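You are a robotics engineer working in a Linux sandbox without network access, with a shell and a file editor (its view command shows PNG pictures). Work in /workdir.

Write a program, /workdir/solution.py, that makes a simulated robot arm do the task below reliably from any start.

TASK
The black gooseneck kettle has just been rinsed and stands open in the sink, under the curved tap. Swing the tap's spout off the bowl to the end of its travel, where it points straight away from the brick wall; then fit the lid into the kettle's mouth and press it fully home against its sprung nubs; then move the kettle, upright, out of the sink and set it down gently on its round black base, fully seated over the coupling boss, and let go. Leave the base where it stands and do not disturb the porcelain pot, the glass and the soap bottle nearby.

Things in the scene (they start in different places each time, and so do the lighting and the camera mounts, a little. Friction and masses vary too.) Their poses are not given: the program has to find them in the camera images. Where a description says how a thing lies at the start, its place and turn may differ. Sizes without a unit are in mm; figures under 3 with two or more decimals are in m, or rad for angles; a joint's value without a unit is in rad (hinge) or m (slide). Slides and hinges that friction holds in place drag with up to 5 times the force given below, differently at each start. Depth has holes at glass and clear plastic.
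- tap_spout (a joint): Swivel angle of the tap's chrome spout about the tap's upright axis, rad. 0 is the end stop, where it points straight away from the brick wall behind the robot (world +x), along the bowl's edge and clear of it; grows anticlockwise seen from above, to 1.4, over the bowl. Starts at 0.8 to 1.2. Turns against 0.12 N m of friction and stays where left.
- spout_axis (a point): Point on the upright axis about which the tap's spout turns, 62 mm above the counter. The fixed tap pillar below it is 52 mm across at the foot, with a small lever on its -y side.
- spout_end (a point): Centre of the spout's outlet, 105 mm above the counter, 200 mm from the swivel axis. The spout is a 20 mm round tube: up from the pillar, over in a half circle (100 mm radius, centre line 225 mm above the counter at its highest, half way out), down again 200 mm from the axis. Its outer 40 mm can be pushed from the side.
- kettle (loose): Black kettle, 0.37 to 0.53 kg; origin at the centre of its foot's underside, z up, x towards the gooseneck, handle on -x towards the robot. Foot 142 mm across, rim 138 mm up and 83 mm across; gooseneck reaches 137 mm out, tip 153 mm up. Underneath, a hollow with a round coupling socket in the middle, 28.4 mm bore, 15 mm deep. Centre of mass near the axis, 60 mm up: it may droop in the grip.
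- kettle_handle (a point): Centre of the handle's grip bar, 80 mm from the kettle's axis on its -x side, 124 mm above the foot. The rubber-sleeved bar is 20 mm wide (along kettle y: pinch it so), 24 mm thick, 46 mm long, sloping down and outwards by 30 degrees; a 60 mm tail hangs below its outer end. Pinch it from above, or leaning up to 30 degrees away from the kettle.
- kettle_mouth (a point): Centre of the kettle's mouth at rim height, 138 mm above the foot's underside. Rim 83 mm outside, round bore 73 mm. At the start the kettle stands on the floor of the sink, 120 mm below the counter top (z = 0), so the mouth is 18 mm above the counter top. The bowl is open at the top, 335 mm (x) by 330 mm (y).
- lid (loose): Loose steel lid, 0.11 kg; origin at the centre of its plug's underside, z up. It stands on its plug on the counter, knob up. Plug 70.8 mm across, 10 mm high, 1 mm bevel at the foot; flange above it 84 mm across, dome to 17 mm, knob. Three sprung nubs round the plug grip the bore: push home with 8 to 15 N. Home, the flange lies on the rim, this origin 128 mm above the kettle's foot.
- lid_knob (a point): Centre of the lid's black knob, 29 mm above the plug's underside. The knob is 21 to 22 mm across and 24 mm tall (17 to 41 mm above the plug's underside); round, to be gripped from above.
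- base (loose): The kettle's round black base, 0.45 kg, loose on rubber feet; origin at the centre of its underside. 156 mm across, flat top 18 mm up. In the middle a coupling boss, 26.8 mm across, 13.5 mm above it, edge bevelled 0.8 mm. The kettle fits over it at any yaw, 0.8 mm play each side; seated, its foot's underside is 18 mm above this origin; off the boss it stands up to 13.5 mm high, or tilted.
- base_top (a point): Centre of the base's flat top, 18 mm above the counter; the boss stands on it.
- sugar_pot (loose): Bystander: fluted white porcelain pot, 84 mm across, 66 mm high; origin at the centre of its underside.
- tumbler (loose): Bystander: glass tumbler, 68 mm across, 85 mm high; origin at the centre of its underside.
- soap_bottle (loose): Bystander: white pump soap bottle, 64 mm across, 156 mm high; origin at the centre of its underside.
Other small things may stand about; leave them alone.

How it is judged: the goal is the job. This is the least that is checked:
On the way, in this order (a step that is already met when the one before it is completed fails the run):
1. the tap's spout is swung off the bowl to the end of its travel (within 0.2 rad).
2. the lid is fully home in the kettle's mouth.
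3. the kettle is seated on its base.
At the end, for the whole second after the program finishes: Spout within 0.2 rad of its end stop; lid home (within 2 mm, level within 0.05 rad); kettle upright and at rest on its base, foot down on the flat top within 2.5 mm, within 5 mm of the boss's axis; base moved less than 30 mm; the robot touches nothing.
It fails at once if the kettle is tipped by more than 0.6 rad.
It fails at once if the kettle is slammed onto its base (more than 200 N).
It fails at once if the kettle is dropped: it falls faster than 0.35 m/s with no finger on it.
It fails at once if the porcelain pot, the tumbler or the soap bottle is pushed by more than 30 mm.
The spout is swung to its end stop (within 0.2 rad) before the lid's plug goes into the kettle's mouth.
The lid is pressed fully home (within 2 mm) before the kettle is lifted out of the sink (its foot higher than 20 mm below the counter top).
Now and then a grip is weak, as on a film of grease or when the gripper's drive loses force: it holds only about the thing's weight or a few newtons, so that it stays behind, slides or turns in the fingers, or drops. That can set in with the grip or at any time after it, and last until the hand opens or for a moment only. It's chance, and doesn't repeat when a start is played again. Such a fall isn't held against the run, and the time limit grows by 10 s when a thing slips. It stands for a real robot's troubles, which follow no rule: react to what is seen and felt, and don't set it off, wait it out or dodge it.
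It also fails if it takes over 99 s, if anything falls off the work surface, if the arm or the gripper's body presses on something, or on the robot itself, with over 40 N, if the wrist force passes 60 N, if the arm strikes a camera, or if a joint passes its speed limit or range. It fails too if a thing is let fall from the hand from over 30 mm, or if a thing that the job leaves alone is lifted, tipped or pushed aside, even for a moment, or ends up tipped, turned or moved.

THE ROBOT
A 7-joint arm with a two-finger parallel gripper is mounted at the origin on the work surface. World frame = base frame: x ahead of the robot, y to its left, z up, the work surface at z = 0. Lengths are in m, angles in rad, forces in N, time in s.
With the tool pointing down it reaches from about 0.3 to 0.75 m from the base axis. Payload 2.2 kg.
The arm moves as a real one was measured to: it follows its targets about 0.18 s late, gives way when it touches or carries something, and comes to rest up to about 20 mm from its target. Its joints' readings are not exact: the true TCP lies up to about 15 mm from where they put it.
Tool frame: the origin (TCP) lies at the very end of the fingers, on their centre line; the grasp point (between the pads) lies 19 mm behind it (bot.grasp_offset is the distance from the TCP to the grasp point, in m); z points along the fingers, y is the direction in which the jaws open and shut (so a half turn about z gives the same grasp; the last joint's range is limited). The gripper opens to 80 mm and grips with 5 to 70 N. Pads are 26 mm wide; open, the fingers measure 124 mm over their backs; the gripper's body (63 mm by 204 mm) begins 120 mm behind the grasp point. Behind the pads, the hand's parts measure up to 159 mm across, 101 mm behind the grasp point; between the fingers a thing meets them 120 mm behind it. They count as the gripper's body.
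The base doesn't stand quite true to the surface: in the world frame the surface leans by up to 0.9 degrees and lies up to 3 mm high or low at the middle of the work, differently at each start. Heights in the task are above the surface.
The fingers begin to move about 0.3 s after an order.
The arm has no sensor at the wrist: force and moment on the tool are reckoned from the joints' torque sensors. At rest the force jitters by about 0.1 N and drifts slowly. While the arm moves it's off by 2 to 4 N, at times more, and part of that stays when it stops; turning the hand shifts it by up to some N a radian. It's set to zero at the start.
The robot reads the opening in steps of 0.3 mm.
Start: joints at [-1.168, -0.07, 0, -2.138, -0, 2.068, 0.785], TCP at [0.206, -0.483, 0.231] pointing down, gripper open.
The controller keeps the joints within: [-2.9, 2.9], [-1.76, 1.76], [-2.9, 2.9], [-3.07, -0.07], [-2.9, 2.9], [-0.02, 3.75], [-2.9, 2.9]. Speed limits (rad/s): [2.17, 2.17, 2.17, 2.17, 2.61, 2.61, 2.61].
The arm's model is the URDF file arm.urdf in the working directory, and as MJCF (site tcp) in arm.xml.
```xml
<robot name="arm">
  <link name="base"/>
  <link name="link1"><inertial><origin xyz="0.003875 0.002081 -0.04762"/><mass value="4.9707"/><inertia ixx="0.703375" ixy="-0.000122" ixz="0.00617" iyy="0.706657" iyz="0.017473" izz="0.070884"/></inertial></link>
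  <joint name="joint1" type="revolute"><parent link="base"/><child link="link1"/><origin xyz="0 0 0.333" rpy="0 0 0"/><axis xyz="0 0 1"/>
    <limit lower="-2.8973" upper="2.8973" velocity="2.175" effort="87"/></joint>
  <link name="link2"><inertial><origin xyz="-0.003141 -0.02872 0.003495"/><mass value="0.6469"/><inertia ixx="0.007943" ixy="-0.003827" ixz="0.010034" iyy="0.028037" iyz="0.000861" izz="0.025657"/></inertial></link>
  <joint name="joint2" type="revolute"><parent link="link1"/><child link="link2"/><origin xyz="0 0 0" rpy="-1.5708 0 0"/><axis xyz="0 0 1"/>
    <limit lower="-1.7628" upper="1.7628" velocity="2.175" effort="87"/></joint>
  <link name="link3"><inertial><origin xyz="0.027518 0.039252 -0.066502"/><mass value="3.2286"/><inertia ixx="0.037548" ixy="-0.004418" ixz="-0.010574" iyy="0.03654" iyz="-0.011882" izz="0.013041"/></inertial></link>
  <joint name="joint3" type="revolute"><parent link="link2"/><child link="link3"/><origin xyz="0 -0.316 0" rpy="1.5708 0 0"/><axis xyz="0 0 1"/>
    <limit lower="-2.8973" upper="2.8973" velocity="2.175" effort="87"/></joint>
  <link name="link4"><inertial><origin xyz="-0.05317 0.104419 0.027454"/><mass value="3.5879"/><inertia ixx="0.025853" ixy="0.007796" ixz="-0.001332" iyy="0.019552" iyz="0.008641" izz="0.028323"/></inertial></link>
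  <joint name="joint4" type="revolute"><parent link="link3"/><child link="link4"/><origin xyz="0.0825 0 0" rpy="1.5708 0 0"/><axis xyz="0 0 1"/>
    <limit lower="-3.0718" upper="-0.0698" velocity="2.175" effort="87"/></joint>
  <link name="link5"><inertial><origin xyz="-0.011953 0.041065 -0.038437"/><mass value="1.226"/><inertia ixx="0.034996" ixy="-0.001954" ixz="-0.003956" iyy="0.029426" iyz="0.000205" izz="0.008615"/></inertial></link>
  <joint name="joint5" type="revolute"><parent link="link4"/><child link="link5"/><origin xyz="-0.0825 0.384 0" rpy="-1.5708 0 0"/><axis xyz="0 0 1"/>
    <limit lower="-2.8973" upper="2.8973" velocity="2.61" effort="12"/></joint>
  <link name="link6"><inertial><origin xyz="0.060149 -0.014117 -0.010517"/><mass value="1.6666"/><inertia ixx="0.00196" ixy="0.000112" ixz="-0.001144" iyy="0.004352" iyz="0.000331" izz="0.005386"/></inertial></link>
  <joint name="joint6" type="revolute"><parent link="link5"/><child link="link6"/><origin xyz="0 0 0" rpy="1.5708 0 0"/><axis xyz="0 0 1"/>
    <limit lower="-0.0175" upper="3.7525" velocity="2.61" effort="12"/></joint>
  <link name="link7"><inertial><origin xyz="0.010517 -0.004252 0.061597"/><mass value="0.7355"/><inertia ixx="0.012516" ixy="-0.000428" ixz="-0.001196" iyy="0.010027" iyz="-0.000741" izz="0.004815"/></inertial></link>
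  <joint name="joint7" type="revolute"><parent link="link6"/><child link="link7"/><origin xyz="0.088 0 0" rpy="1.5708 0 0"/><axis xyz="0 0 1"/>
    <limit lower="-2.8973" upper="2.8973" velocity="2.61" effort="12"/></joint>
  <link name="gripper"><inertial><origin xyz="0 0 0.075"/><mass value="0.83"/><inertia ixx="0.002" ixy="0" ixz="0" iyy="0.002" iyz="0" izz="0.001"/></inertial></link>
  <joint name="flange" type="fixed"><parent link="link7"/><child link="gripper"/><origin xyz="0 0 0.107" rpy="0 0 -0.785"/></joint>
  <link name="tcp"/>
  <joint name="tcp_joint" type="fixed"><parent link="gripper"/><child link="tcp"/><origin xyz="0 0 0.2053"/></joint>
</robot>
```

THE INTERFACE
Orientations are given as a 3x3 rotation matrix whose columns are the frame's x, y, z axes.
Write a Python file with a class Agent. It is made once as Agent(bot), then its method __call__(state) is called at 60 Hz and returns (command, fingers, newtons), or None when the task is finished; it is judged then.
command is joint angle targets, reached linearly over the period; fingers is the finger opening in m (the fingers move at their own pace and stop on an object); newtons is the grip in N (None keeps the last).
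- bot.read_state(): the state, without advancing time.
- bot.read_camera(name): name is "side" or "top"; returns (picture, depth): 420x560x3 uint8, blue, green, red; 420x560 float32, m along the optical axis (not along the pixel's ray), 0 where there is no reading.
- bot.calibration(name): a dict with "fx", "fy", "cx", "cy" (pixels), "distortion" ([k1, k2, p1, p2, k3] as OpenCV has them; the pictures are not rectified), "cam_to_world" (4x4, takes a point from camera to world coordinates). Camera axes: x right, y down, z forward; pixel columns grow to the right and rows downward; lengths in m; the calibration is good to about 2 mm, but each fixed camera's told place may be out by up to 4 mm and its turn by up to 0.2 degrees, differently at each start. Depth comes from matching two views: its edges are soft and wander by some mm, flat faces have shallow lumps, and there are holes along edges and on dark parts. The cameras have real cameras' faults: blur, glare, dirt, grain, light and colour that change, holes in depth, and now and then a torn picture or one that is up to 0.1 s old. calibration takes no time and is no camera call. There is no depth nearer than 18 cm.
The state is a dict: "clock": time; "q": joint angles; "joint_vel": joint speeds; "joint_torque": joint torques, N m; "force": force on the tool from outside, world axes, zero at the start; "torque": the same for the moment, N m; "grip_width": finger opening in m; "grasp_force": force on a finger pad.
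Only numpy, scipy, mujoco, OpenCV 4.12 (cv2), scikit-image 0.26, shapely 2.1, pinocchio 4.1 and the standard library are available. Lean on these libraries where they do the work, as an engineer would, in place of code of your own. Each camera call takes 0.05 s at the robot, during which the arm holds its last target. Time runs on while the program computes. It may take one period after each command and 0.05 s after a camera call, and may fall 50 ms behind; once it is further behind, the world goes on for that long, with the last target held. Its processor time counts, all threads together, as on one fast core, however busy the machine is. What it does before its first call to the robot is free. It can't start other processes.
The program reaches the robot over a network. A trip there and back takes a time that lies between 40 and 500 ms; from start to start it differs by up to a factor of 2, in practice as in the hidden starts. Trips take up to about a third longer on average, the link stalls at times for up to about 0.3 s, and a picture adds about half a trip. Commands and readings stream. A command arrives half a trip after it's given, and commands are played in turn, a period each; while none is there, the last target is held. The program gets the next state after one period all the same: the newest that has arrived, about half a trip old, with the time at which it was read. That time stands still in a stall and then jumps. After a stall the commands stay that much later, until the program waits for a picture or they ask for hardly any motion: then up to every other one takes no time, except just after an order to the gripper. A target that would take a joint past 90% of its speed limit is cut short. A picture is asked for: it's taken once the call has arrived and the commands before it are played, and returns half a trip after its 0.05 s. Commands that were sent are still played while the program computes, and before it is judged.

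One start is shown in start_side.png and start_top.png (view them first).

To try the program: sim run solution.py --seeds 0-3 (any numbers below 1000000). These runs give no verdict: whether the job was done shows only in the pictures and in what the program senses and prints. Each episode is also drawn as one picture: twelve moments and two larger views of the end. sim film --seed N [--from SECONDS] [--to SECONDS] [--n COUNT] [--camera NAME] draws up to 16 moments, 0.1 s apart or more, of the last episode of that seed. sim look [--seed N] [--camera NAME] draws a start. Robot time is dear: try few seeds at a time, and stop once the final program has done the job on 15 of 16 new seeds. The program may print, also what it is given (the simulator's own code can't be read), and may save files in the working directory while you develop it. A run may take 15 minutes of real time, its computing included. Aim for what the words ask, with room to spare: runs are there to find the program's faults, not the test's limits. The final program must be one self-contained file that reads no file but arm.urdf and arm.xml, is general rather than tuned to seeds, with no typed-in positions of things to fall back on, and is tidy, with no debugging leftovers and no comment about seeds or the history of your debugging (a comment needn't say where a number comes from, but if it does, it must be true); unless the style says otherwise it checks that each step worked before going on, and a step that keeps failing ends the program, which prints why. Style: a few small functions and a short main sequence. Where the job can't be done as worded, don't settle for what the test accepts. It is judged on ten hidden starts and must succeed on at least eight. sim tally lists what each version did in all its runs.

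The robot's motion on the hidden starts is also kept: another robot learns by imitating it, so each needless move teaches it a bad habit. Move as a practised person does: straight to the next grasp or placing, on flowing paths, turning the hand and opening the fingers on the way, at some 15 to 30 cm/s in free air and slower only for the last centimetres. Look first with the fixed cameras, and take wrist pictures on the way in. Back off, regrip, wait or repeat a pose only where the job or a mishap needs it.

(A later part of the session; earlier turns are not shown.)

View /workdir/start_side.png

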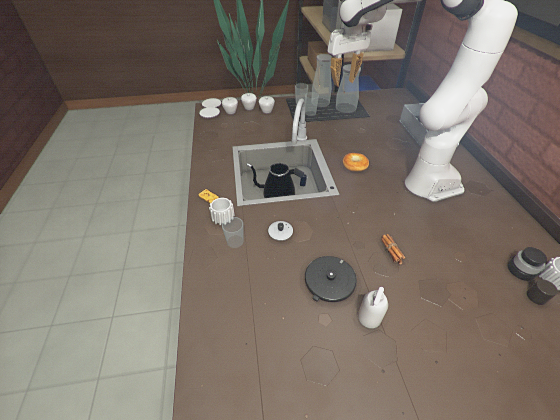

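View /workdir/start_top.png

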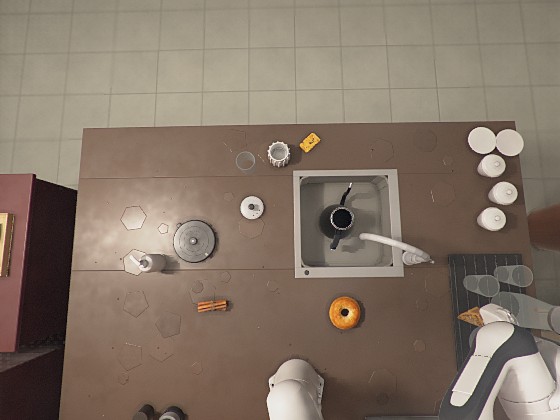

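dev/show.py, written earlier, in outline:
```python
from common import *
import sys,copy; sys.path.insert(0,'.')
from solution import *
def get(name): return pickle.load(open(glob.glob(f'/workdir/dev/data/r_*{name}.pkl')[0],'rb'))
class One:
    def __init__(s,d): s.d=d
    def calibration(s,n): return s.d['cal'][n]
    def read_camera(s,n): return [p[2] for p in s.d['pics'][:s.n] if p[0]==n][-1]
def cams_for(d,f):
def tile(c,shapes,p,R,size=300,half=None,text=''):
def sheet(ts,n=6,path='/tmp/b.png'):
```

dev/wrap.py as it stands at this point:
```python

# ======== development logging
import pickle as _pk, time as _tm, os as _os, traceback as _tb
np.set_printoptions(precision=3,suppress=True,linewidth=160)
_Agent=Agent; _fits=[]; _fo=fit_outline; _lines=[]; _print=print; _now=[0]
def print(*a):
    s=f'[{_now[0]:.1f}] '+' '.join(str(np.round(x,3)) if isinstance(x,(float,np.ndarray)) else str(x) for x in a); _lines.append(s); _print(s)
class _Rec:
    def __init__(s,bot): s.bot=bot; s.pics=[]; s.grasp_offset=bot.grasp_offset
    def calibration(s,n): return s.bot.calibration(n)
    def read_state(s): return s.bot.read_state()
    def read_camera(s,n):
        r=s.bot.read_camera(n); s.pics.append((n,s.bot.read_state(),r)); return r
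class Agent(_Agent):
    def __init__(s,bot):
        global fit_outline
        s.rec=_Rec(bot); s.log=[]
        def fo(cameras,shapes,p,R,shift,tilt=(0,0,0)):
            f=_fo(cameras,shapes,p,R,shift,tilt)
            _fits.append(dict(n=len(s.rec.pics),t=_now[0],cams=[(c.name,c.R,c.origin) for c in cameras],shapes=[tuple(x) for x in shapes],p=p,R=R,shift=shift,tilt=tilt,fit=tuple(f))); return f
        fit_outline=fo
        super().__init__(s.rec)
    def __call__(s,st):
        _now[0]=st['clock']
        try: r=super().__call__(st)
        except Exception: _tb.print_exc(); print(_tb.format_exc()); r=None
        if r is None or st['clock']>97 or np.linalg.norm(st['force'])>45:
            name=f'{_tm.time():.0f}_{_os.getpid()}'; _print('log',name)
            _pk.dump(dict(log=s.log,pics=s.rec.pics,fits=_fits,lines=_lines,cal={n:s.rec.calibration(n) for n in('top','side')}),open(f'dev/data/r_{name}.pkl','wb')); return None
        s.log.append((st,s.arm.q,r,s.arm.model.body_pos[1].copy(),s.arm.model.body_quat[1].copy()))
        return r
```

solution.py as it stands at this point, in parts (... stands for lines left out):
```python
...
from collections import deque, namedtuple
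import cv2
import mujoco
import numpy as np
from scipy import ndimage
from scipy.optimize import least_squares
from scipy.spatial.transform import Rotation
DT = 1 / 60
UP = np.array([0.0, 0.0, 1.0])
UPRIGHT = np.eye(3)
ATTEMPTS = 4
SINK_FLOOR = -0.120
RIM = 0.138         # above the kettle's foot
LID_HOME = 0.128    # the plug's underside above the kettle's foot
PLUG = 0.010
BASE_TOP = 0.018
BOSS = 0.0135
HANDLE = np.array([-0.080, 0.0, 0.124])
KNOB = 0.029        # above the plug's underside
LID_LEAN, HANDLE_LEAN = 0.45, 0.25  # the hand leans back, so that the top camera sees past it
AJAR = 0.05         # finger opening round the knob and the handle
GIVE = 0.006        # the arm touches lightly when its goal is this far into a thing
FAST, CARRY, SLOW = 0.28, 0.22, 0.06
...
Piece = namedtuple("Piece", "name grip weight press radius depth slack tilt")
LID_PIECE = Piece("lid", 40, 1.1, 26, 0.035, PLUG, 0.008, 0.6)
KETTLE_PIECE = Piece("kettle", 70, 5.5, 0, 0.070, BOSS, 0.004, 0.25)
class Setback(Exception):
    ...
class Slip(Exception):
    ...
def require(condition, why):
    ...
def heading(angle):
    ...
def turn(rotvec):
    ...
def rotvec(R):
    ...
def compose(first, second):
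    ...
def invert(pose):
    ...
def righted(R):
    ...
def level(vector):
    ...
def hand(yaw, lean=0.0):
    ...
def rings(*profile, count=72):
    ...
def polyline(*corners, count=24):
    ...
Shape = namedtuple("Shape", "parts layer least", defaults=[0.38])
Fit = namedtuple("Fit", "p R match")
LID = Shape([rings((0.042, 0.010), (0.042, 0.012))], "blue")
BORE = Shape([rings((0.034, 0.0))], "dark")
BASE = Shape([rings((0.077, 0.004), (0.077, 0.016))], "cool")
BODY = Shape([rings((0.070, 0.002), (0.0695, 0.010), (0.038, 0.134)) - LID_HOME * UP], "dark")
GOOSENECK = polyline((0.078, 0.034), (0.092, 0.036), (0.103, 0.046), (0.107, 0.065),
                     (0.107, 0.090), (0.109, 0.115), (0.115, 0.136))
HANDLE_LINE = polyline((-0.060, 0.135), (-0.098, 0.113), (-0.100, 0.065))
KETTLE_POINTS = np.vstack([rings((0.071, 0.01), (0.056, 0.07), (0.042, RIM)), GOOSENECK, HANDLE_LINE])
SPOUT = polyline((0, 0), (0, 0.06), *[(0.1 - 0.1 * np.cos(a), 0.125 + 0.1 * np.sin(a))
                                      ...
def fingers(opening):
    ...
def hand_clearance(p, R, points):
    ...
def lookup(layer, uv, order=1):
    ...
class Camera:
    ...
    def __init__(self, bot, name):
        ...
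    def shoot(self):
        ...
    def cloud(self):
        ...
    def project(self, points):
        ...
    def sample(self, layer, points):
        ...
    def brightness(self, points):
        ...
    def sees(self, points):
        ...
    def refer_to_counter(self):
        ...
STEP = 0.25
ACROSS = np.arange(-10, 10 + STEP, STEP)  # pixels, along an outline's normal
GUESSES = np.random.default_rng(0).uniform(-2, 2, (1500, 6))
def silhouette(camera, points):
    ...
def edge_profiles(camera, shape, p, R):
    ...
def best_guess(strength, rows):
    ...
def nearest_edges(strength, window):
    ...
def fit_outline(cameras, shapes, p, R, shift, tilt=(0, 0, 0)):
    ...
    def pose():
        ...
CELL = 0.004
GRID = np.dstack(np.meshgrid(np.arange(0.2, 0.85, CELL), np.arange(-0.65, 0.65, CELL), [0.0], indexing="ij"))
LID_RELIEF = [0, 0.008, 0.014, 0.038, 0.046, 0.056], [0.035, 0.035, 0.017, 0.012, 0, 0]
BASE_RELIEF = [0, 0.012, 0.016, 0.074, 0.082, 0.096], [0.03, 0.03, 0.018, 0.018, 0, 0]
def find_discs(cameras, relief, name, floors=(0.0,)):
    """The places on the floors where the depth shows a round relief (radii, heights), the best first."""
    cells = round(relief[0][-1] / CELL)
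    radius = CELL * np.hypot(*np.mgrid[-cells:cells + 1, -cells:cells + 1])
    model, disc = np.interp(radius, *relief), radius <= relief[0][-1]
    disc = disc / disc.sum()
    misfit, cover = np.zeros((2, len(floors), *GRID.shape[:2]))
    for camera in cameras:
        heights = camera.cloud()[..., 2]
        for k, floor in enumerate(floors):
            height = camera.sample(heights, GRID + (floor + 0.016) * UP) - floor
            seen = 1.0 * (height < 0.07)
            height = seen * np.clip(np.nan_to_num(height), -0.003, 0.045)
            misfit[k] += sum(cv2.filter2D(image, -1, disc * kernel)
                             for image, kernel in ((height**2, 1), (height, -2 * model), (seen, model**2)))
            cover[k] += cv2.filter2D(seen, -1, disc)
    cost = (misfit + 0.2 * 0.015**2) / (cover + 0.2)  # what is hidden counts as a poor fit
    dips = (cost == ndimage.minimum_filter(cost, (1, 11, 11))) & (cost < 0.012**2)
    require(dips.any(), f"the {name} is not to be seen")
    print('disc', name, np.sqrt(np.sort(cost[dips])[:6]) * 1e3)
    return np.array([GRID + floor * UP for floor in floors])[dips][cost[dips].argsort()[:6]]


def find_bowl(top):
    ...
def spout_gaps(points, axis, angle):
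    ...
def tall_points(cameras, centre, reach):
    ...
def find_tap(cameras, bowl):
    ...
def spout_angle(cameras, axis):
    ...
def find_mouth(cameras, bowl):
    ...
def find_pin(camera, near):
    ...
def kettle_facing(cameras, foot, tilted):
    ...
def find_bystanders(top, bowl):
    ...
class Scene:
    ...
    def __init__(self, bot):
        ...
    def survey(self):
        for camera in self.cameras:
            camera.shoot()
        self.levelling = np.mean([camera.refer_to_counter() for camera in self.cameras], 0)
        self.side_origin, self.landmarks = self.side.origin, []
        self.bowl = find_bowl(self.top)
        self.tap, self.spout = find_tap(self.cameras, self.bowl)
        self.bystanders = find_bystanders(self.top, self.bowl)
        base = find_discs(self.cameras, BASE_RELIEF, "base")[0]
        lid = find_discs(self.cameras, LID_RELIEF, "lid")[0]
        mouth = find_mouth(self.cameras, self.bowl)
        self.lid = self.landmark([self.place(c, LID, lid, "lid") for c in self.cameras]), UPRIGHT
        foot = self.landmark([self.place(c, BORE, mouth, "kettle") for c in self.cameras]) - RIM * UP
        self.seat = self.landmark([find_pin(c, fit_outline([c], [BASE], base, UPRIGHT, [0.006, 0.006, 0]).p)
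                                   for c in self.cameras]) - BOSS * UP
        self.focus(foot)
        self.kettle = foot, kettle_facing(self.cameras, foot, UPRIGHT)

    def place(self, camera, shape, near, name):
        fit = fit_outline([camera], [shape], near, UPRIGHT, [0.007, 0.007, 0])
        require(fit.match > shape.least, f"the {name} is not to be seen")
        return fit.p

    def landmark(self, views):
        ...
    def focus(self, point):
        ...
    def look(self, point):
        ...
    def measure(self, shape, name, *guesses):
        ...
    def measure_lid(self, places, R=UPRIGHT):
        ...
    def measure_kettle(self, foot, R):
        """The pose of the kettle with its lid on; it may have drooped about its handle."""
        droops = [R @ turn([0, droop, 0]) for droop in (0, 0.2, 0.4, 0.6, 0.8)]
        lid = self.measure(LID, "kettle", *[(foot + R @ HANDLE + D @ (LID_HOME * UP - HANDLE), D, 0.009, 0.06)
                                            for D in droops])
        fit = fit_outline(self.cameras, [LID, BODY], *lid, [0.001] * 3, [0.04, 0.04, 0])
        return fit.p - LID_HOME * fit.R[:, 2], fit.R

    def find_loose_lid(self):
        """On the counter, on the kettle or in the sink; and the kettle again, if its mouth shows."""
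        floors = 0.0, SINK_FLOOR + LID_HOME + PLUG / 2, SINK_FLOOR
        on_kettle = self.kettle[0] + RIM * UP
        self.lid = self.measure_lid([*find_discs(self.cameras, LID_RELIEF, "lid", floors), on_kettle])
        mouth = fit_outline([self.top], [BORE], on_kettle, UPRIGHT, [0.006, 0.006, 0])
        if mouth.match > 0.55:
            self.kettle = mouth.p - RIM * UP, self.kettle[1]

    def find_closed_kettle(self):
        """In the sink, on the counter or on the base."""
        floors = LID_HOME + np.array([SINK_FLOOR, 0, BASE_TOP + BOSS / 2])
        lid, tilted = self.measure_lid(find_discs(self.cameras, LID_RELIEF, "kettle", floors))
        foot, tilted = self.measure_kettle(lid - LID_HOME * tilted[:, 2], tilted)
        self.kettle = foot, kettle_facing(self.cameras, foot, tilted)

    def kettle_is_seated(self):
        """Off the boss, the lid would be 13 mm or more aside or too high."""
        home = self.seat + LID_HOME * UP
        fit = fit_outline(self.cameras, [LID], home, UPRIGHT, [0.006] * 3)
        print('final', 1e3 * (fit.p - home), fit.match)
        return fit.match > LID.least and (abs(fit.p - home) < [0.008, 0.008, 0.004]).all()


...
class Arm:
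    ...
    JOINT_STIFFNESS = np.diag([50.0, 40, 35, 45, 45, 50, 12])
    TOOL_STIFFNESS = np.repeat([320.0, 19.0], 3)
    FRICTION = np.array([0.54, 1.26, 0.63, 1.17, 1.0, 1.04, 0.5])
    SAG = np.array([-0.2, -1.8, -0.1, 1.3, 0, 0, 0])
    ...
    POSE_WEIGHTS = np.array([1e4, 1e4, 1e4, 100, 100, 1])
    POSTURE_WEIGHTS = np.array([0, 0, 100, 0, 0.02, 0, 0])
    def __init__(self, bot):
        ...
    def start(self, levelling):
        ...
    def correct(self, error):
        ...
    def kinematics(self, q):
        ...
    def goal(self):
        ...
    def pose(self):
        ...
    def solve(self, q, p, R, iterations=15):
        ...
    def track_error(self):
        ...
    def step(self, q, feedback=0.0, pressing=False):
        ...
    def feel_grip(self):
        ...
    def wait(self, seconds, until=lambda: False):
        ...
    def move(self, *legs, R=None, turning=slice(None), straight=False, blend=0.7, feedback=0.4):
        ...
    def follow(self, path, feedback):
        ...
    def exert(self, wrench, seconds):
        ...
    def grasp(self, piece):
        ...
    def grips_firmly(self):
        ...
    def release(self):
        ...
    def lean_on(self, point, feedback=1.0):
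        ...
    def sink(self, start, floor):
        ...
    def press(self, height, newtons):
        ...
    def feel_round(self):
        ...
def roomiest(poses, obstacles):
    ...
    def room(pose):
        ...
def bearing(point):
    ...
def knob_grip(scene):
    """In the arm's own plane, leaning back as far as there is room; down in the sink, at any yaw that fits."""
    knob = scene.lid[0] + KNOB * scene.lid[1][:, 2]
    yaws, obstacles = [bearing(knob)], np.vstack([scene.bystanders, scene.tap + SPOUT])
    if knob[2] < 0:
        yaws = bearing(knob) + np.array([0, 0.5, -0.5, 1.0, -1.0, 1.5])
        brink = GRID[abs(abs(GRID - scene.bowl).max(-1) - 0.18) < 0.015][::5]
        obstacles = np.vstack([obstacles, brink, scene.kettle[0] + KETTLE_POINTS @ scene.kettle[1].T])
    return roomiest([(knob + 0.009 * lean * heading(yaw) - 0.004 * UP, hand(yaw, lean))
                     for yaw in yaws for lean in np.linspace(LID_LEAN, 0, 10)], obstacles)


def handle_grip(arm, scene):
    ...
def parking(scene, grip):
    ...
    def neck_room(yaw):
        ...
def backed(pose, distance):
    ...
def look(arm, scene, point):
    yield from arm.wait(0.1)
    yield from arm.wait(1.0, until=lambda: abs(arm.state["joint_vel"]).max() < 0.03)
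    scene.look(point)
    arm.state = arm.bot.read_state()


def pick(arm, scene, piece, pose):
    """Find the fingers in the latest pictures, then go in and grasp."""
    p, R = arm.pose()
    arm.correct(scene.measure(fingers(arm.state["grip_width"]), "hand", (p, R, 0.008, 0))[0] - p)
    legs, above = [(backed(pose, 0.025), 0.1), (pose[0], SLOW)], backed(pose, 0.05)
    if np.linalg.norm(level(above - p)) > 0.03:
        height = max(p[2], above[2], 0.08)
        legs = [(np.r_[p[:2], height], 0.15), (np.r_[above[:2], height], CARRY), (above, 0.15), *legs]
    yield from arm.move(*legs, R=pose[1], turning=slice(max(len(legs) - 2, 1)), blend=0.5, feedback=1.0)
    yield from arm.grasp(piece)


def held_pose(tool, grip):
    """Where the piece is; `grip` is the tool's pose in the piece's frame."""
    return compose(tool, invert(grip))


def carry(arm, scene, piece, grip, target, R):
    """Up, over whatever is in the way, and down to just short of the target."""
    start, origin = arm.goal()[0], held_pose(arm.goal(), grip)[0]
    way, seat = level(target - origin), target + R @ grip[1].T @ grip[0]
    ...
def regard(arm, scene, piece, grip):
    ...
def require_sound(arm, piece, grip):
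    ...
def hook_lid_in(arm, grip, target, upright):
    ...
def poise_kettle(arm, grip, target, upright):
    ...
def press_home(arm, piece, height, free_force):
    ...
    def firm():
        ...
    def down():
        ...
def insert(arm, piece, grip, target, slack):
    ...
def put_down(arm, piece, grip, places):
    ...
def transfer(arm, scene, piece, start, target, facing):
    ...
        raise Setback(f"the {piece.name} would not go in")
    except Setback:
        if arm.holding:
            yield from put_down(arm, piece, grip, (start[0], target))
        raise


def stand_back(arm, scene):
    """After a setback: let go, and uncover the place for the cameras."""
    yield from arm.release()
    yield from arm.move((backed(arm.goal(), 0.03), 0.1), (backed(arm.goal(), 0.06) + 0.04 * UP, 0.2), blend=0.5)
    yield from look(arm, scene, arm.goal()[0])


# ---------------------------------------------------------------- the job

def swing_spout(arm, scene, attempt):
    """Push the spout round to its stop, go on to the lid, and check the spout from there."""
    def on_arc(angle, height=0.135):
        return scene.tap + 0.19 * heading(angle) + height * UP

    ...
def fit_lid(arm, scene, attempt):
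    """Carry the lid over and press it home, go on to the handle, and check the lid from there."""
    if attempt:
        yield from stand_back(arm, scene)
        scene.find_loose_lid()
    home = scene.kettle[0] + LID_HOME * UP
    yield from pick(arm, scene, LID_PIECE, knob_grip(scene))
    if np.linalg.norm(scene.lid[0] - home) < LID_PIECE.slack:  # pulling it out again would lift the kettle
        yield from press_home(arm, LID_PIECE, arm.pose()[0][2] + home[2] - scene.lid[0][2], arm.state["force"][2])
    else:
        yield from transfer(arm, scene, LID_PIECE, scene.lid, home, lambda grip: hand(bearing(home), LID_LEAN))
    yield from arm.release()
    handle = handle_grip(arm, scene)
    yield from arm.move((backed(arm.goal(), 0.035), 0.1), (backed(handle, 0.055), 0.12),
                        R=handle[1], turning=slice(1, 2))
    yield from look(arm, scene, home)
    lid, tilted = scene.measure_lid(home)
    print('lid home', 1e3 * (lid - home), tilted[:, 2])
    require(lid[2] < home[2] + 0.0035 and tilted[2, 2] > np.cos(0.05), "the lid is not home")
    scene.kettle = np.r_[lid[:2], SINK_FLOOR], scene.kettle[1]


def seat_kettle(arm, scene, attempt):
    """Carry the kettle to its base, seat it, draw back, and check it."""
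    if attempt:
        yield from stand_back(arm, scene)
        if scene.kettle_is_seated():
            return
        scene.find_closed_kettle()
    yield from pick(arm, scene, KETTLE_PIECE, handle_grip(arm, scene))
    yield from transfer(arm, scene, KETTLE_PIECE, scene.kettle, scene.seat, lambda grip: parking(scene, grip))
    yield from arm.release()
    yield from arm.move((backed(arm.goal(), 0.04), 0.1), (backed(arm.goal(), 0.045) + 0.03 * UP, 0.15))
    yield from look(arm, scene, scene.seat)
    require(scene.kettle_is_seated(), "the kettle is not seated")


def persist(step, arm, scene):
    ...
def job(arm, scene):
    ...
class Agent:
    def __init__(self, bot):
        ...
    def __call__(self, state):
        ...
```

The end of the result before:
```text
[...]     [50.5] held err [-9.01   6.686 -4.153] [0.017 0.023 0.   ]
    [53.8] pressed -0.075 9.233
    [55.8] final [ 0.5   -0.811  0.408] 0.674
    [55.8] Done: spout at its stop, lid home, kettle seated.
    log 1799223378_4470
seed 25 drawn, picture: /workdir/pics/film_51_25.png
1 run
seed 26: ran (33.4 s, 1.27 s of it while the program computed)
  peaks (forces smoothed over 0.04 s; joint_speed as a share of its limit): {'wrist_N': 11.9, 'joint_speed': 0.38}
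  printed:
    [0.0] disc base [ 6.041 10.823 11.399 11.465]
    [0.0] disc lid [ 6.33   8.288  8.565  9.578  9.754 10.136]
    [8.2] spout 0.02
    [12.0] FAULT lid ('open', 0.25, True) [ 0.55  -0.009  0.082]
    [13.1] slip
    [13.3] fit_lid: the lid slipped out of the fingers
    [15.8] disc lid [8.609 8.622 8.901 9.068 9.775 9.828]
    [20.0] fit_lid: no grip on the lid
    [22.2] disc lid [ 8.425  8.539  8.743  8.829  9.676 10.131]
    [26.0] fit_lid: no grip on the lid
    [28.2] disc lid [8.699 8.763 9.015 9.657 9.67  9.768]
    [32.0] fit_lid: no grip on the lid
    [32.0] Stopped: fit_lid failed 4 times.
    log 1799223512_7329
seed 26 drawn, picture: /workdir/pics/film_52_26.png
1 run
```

```bash
cd /workdir && rm -f dev/data/r_1799223378_4470.pkl; python - <<'EOF'
import sys; sys.path.insert(0,'dev')
from show import *
d=get('7329')
for f in d['fits']:
    if f['t']>9: print(round(f['t'],1),[s[1] for s in f['shapes']],f['p'].round(3),(1e3*(f['fit'][0]-f['p'])).round(1),round(f['fit'][2],2),f['fit'][1][:,2].round(2))
ims=[]
for n,st,(im,dp) in d['pics']:
    if 15<st['clock']<17.5: ims.append((n,im))
top=[i for n,i in ims if n=='top'][-1]; side=[i for n,i in ims if n=='side'][-1]
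cv2.imwrite('/tmp/a.png',np.hstack([cv2.resize(top[100:300,250:450],None,fx=4,fy=4,interpolation=cv2.INTER_CUBIC),cv2.resize(side[80:280,180:380],None,fx=4,fy=4,interpolation=cv2.INTER_CUBIC)]))
EOF
```

View /tmp/a.png

```text
15.8 ['blue'] [ 0.316 -0.602  0.   ] [ 12.9 -16.3   5.1] 0.19 [ 0. -0.  1.]
15.8 ['blue'] [0.404 0.366 0.013] [ 2.7 10.  -6. ] 0.14 [0. 0. 1.]
15.8 ['blue'] [ 0.3  -0.65  0.  ] [13.3 -4.8  1.3] 0.14 [ 0. -0.  1.]
15.8 ['blue'] [ 0.26  -0.566  0.   ] [  5.9 -16.5   3.3] 0.18 [0. 0. 1.]
15.8 ['blue'] [ 0.216 -0.622  0.   ] [ 3.   6.1 -7.3] 0.18 [-0.  0.  1.]
15.8 ['blue'] [ 0.308 -0.65   0.013] [-4.4 -8.7  5.3] 0.23 [-0.  0.  1.]
15.8 ['blue'] [ 0.565 -0.196  0.018] [  0.6  -0.8 -12.2] 0.5 [-0.    0.02  1.  ]
15.8 ['blue'] [ 0.316 -0.602  0.   ] [ 10.3 -18.1  -0.9] 0.22 [ 0.1  -0.11  0.99]
15.8 ['blue'] [0.404 0.366 0.013] [-14.3 -16.7 -13.1] 0.24 [-0.23 -0.26  0.94]
15.8 ['blue'] [ 0.3  -0.65  0.  ] [  5.6 -15.3   7. ] 0.31 [0.24 0.08 0.97]
15.8 ['blue'] [ 0.26  -0.566  0.   ] [  8.1 -16.5  -4.3] 0.26 [ 0.08 -0.15  0.99]
15.8 ['blue'] [ 0.216 -0.622  0.   ] [ -1.5 -10.6   1.5] 0.26 [ 0.22 -0.08  0.97]
15.8 ['blue'] [ 0.308 -0.65   0.013] [-0.2 -9.8  3.1] 0.29 [0.18 0.08 0.98]
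15.8 ['blue'] [ 0.565 -0.196  0.018] [  0.2  -1.2 -10.4] 0.56 [0.01 0.08 1.  ]
15.8 ['dark'] [ 0.565 -0.196  0.018] [ 0.5 -1.1  0. ] 0.62 [0. 0. 1.]
15.8 ['warm'] [ 0.535 -0.16   0.164] [ 0.7  4.6 -0.4] 0.35 [ 0.42 -0.13 -0.9 ]
22.2 ['blue'] [0.404 0.374 0.013] [-0.6 -8.6  3.3] 0.13 [ 0.   -0.01  1.  ]
22.2 ['blue'] [ 0.208 -0.646  0.   ] [ 8.6  8.6 -3.1] 0.25 [0. 0. 1.]
22.2 ['blue'] [ 0.284 -0.65   0.   ] [15.7  2.1 -7.5] 0.13 [0. 0. 1.]
22.2 ['blue'] [ 0.324 -0.61   0.   ] [  4.  -11.1   4.1] 0.23 [ 0. -0.  1.]
22.2 ['blue'] [ 0.42  -0.442  0.   ] [13.7  6.3 -3.9] 0.13 [ 0. -0.  1.]
22.2 ['blue'] [ 0.436 -0.518  0.   ] [ 4.   2.9 -0.4] 0.1 [ 0. -0.  1.]
22.2 ['blue'] [ 0.565 -0.197  0.018] [  0.4  -0.3 -12.6] 0.49 [-0.    0.02  1.  ]
22.2 ['blue'] [0.404 0.374 0.013] [-16.2 -13.7   7.5] 0.13 [-0.18 -0.07  0.98]
22.2 ['blue'] [ 0.208 -0.646  0.   ] [ -3.  -13.5  13.5] 0.23 [-0.04 -0.12  0.99]
22.2 ['blue'] [ 0.284 -0.65   0.   ] [ 18.8 -16.7   5.8] 0.28 [-0.09  0.05  0.99]
22.2 ['blue'] [ 0.324 -0.61   0.   ] [  2.4 -14.7  -1.4] 0.26 [-0.03 -0.1   0.99]
22.2 ['blue'] [ 0.42  -0.442  0.   ] [ 12.5   5.  -11.9] 0.2 [0.12 0.21 0.97]
22.2 ['blue'] [ 0.436 -0.518  0.   ] [4.1 3.  0.3] 0.13 [-0.04 -0.08  1.  ]
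22.2 ['blue'] [ 0.565 -0.197  0.018] [ -0.2  -0.5 -10.7] 0.52 [0.01 0.08 1.  ]
22.2 ['dark'] [ 0.565 -0.197  0.018] [ 0.4 -0.4  0. ] 0.58 [0. 0. 1.]
22.2 ['warm'] [ 0.544 -0.187  0.131] [-1.  -1.3 -1.1] 0.34 [ 0.41 -0.14 -0.9 ]
28.2 ['blue'] [ 0.316 -0.59   0.   ] [ 6.  -8.5  3.6] 0.07 [0. 0. 1.]
28.2 ['blue'] [0.412 0.378 0.013] [21.  13.9 -7.9] 0.2 [0.01 0.01 1.  ]
28.2 ['blue'] [ 0.212 -0.65   0.   ] [ 7.3 10.9 -5.6] 0.25 [0. 0. 1.]
28.2 ['blue'] [ 0.62  -0.514  0.   ] [-4.1  3.7 -8.2] 0.07 [ 0. -0.  1.]
28.2 ['blue'] [ 0.256 -0.574  0.   ] [  8.6 -11.2   1.3] 0.21 [0.   0.01 1.  ]
28.2 ['blue'] [ 0.364 -0.566  0.   ] [  5.2 -13.6  10.3] 0.18 [ 0. -0.  1.]
28.2 ['blue'] [ 0.566 -0.198  0.018] [ -0.1   0.2 -12.5] 0.46 [-0.    0.02  1.  ]
28.2 ['blue'] [ 0.316 -0.59   0.   ] [14.9  3.4 13. ] 0.18 [ 0.09 -0.19  0.98]
28.2 ['blue'] [0.412 0.378 0.013] [21.1 13.5 -6.5] 0.22 [0.04 0.07 1.  ]
28.2 ['blue'] [ 0.212 -0.65   0.   ] [ -5.7 -12.8  13.4] 0.18 [-0.02 -0.01  1.  ]
28.2 ['blue'] [ 0.62  -0.514  0.   ] [-2.9  3.6 -7.4] 0.07 [ 0.01 -0.06  1.  ]
28.2 ['blue'] [ 0.256 -0.574  0.   ] [  8.5 -12.3   3. ] 0.23 [0.07 0.07 1.  ]
28.2 ['blue'] [ 0.364 -0.566  0.   ] [  4.4 -13.    9.2] 0.18 [ 0.01 -0.06  1.  ]
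28.2 ['blue'] [ 0.566 -0.198  0.018] [ -0.7  -0.  -10.8] 0.51 [0.01 0.08 1.  ]
28.2 ['dark'] [ 0.566 -0.198  0.018] [-0.2  0.1  0. ] 0.6 [0. 0. 1.]
28.2 ['warm'] [ 0.544 -0.188  0.131] [-0.6 -1.2 -1.9] 0.36 [ 0.41 -0.14 -0.9 ]
```

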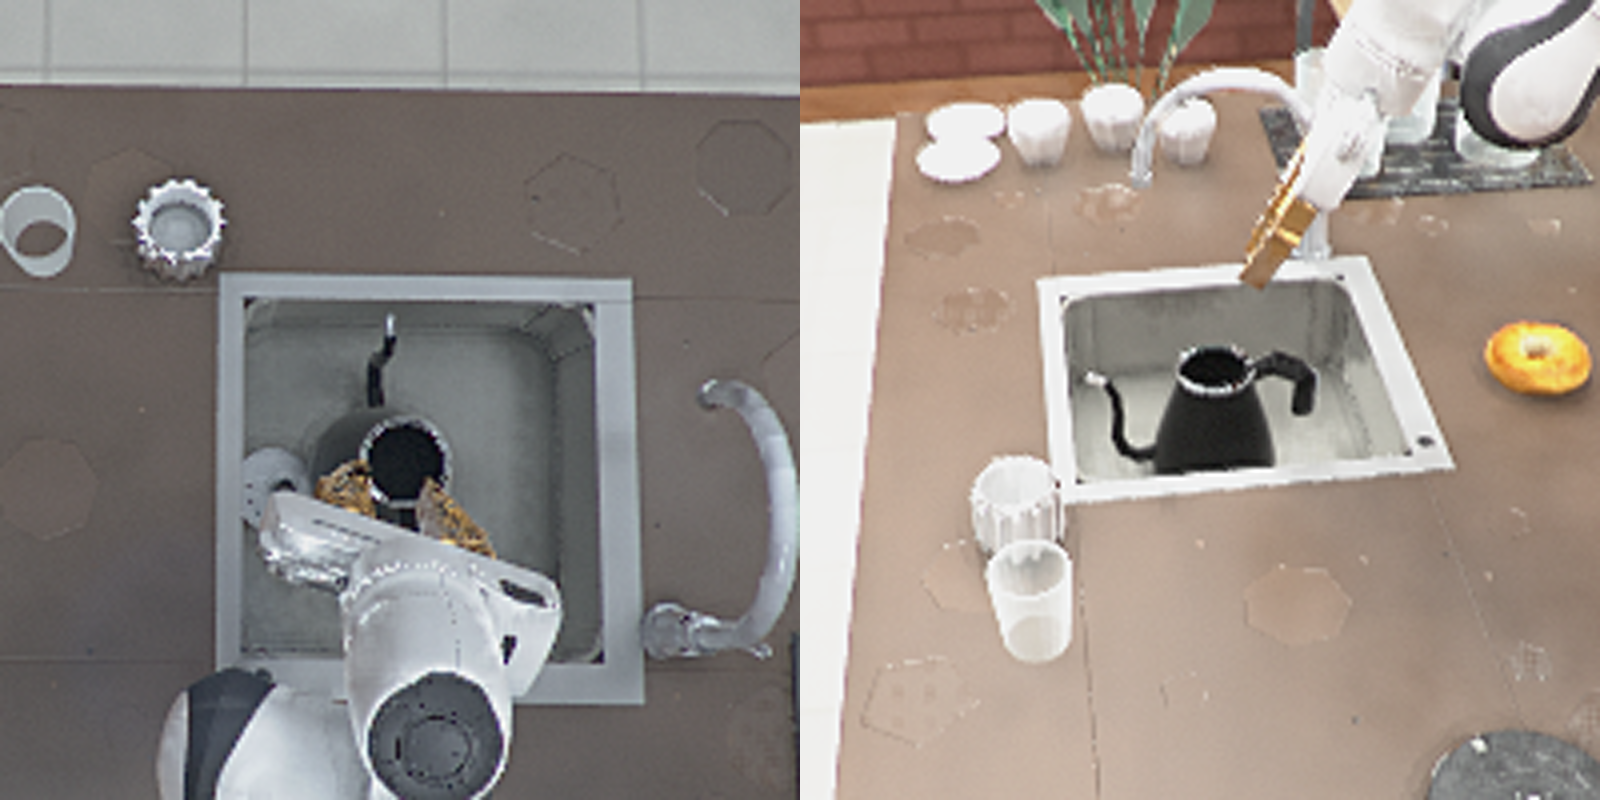

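```bash
cd /workdir && python - <<'EOF'
s=open('solution.py').read()
def rep(a,b):
    global s
    assert s.count(a)==1,a
    s=s.replace(a,b)
def between(a,b,new):
    global s
    i=s.index(a); j=s.index(b,i); s=s[:i]+new+s[j:]
rep("[dips][cost[dips].argsort()[:6]]","[dips][cost[dips].argsort()]")
rep('''        self.kettle = foot, kettle_facing(self.cameras, foot, UPRIGHT)

''','''        self.kettle = foot, kettle_facing(self.cameras, foot, UPRIGHT)
        self.open_shade = self.mouth_shade()

    def mouth_shade(self):
        inside = self.kettle[0] + rings((0.024, RIM))
        return np.array([np.median(camera.brightness(inside)) for camera in self.cameras])

''')
between("    def find_loose_lid(self):","    def kettle_is_seated",'''    def find_lid_between(self, start, end, floors, *known):
        """The lid's pose: at one of the known places, or on one of the floors near the way it was going."""
        places = find_discs(self.cameras, LID_RELIEF, "lid", floors)
        way = sum(np.linalg.norm(level(places - point), axis=1) for point in (start, end))
        return self.measure_lid([*known, *places[way < np.linalg.norm(end - start) + 0.4][:5]])

    def find_loose_lid(self):
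        """On the kettle if the mouth is covered, or else on the counter or in the sink."""
        lid, mouth = self.lid[0], self.kettle[0] + RIM * UP
        if (self.mouth_shade() > self.open_shade + 0.7).all():
            self.lid = self.find_lid_between(mouth, mouth, [mouth[2]], mouth - PLUG / 2 * UP)
            return
        self.lid = self.find_lid_between(lid, mouth, [0.0, SINK_FLOOR], *[lid] * (lid[2] < 0.004))
        self.kettle = self.place(self.top, BORE, mouth, "kettle") - RIM * UP, self.kettle[1]

    def find_closed_kettle(self):
        """In the sink, on the counter or on the base."""
        floors = LID_HOME + np.array([SINK_FLOOR, 0, BASE_TOP + BOSS / 2])
        lid, tilted = self.find_lid_between(self.kettle[0], self.seat, floors)
        foot, tilted = self.measure_kettle(lid - LID_HOME * tilted[:, 2], tilted)
        self.kettle = foot, kettle_facing(self.cameras, foot, tilted)

''')
rep("yaws = bearing(knob) + np.array([0, 0.5, -0.5, 1.0, -1.0, 1.5])","yaws = np.pi / 4 * np.array([0, 1, -1, 2, -2])")
between("def pick(","def held_pose",'''def pick(arm, scene, piece, pose):
    """Come to just behind the grasp if not there yet, find the fingers in the pictures, go in and grasp."""
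    (p, R), behind = arm.goal(), backed(pose, max(0.05, 0.06 - pose[0][2]))
    if np.linalg.norm(level(behind - p)) > 0.03 or np.linalg.norm(rotvec(R @ pose[1].T)) > 0.3:
        height = max(p[2], behind[2])
        yield from arm.move((np.r_[p[:2], height], 0.15), (np.r_[behind[:2], height], FAST), (behind, 0.2),
                            R=pose[1], turning=slice(1, 2))
        yield from look(arm, scene, pose[0])
    p, R = arm.pose()
    arm.correct(scene.measure(fingers(arm.state["grip_width"]), "hand", (p, R, 0.008, 0))[0] - p)
    yield from arm.move((backed(pose, 0.025), 0.1), (pose[0], SLOW),
                        R=pose[1], turning=slice(1), blend=0.5, feedback=1.0)
    yield from arm.grasp(piece)


''')
between("def stand_back(","# ---------------------------------------------------------------- the job",'''def find_again(arm, scene, find):
    """After a setback: let go and look for the piece, drawing the arm in if that is what hides it."""
    yield from arm.release()
    yield from arm.move((backed(arm.goal(), 0.05), 0.12), blend=0.5)
    p = arm.goal()[0]
    yield from look(arm, scene, p)
    try:
        find()
    except Setback:
        drawn_in = 0.33 * heading(bearing(p)) + 0.3 * UP
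        yield from arm.move((np.r_[p[:2], max(p[2], 0.2)], FAST), (drawn_in, FAST),
                            R=hand(bearing(p)), turning=slice(1, 2))
        yield from look(arm, scene, p)
        find()


''')
rep('''        yield from stand_back(arm, scene)
        scene.find_loose_lid()
''','''        yield from find_again(arm, scene, scene.find_loose_lid)
''')
rep('''        yield from stand_back(arm, scene)
        if scene.kettle_is_seated():
            return
        scene.find_closed_kettle()
''','''        yield from find_again(arm, scene, scene.find_closed_kettle)
        if scene.kettle_is_seated():
            return
''')
open('solution.py','w').write(s)
w=open('dev/wrap.py').read()
w=w.replace("s.pics.append((n,s.bot.read_state(),r))","s.pics.append((n,s.bot.read_state(),(r[0],r[1].astype('f2') if len(s.pics)>24 else r[1])))")
w=w.replace("pics=s.rec.pics,","pics=s.rec.pics[:52],")
open('dev/wrap.py','w').write(w)
EOF
python dev/dry.py "[0]" | tail -4; ls -la dev/data | tail -3; ulimit -f
python - <<'EOF'
import sys; sys.path.insert(0,'dev')
from show import *
# mouth shade open (survey) vs closed (lid-home look), per camera
for n in ['14356','14361','14353','14357','18185','18029','18315','19176','28309','28310','32654','7329']:
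    d=get(n); F=d['fits']; dk=[f for f in F if f['shapes'][0][1]=='dark']
    if not dk: continue
    m=dk[0]['fit'][0]; out=[]
    for f in [F[-1]]+[f for f in F if f['shapes'][0][1]=='warm']:
        out.append([round(float(np.median(c.brightness(m+rings((0.024,0))))),1) for c in cams_for(d,f)])
    print(n,out[1:])
EOF
```

```text
0 
vmax [0.67 0.7  0.   0.99 0.99 1.2  1.2 ] vmean [0.61 0.59 0.   0.76 0.54 0.71 0.96] 
travel [3.58 4.17 0.   4.18 2.06 3.89 4.7 ] 22.580665497821194 
min [-1.17 -0.7  -0.   -2.98 -0.45  1.92 -0.71] max [ 0.92  0.78  0.   -1.14  0.94  3.44  1.79] T 26.499444444444446 tap clear [0.0397 0.0397 0.0432 0.0447]
-rw-r--r-- 1 agent agent 26302711 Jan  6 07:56 r_1799222202_28310.pkl
-rw-r--r-- 1 agent agent 41737536 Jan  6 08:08 r_1799222899_32654.pkl
-rw-r--r-- 1 agent agent 24268169 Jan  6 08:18 r_1799223512_7329.pkl
unlimited
14356 [[3.4, 3.6], [5.3, 5.5]]
14361 [[3.4, 3.5], [5.5, 5.3]]
14353 [[2.9, 3.9], [5.3, 5.3]]
14357 [[3.9, 5.1], [5.5, 5.5]]
18185 [[2.9, 5.5], [5.0, 5.3]]
18029 [[3.0, 3.9], [5.4, 5.5]]
18315 [[2.9, 3.5], [5.3, 5.4]]
19176 [[2.9, 3.6], [5.1, 5.1]]
28309 [[3.3, 3.8], [5.3, 5.3]]
28310 [[3.9, 5.1], [5.5, 5.5]]
32654 [[3.6, 3.5], [3.7, 4.3], [5.2, 5.5], [5.2, 5.5], [5.2, 5.5]]
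7329 [[3.6, 3.5], [3.6, 3.4], [3.6, 3.4], [3.6, 3.4]]
```

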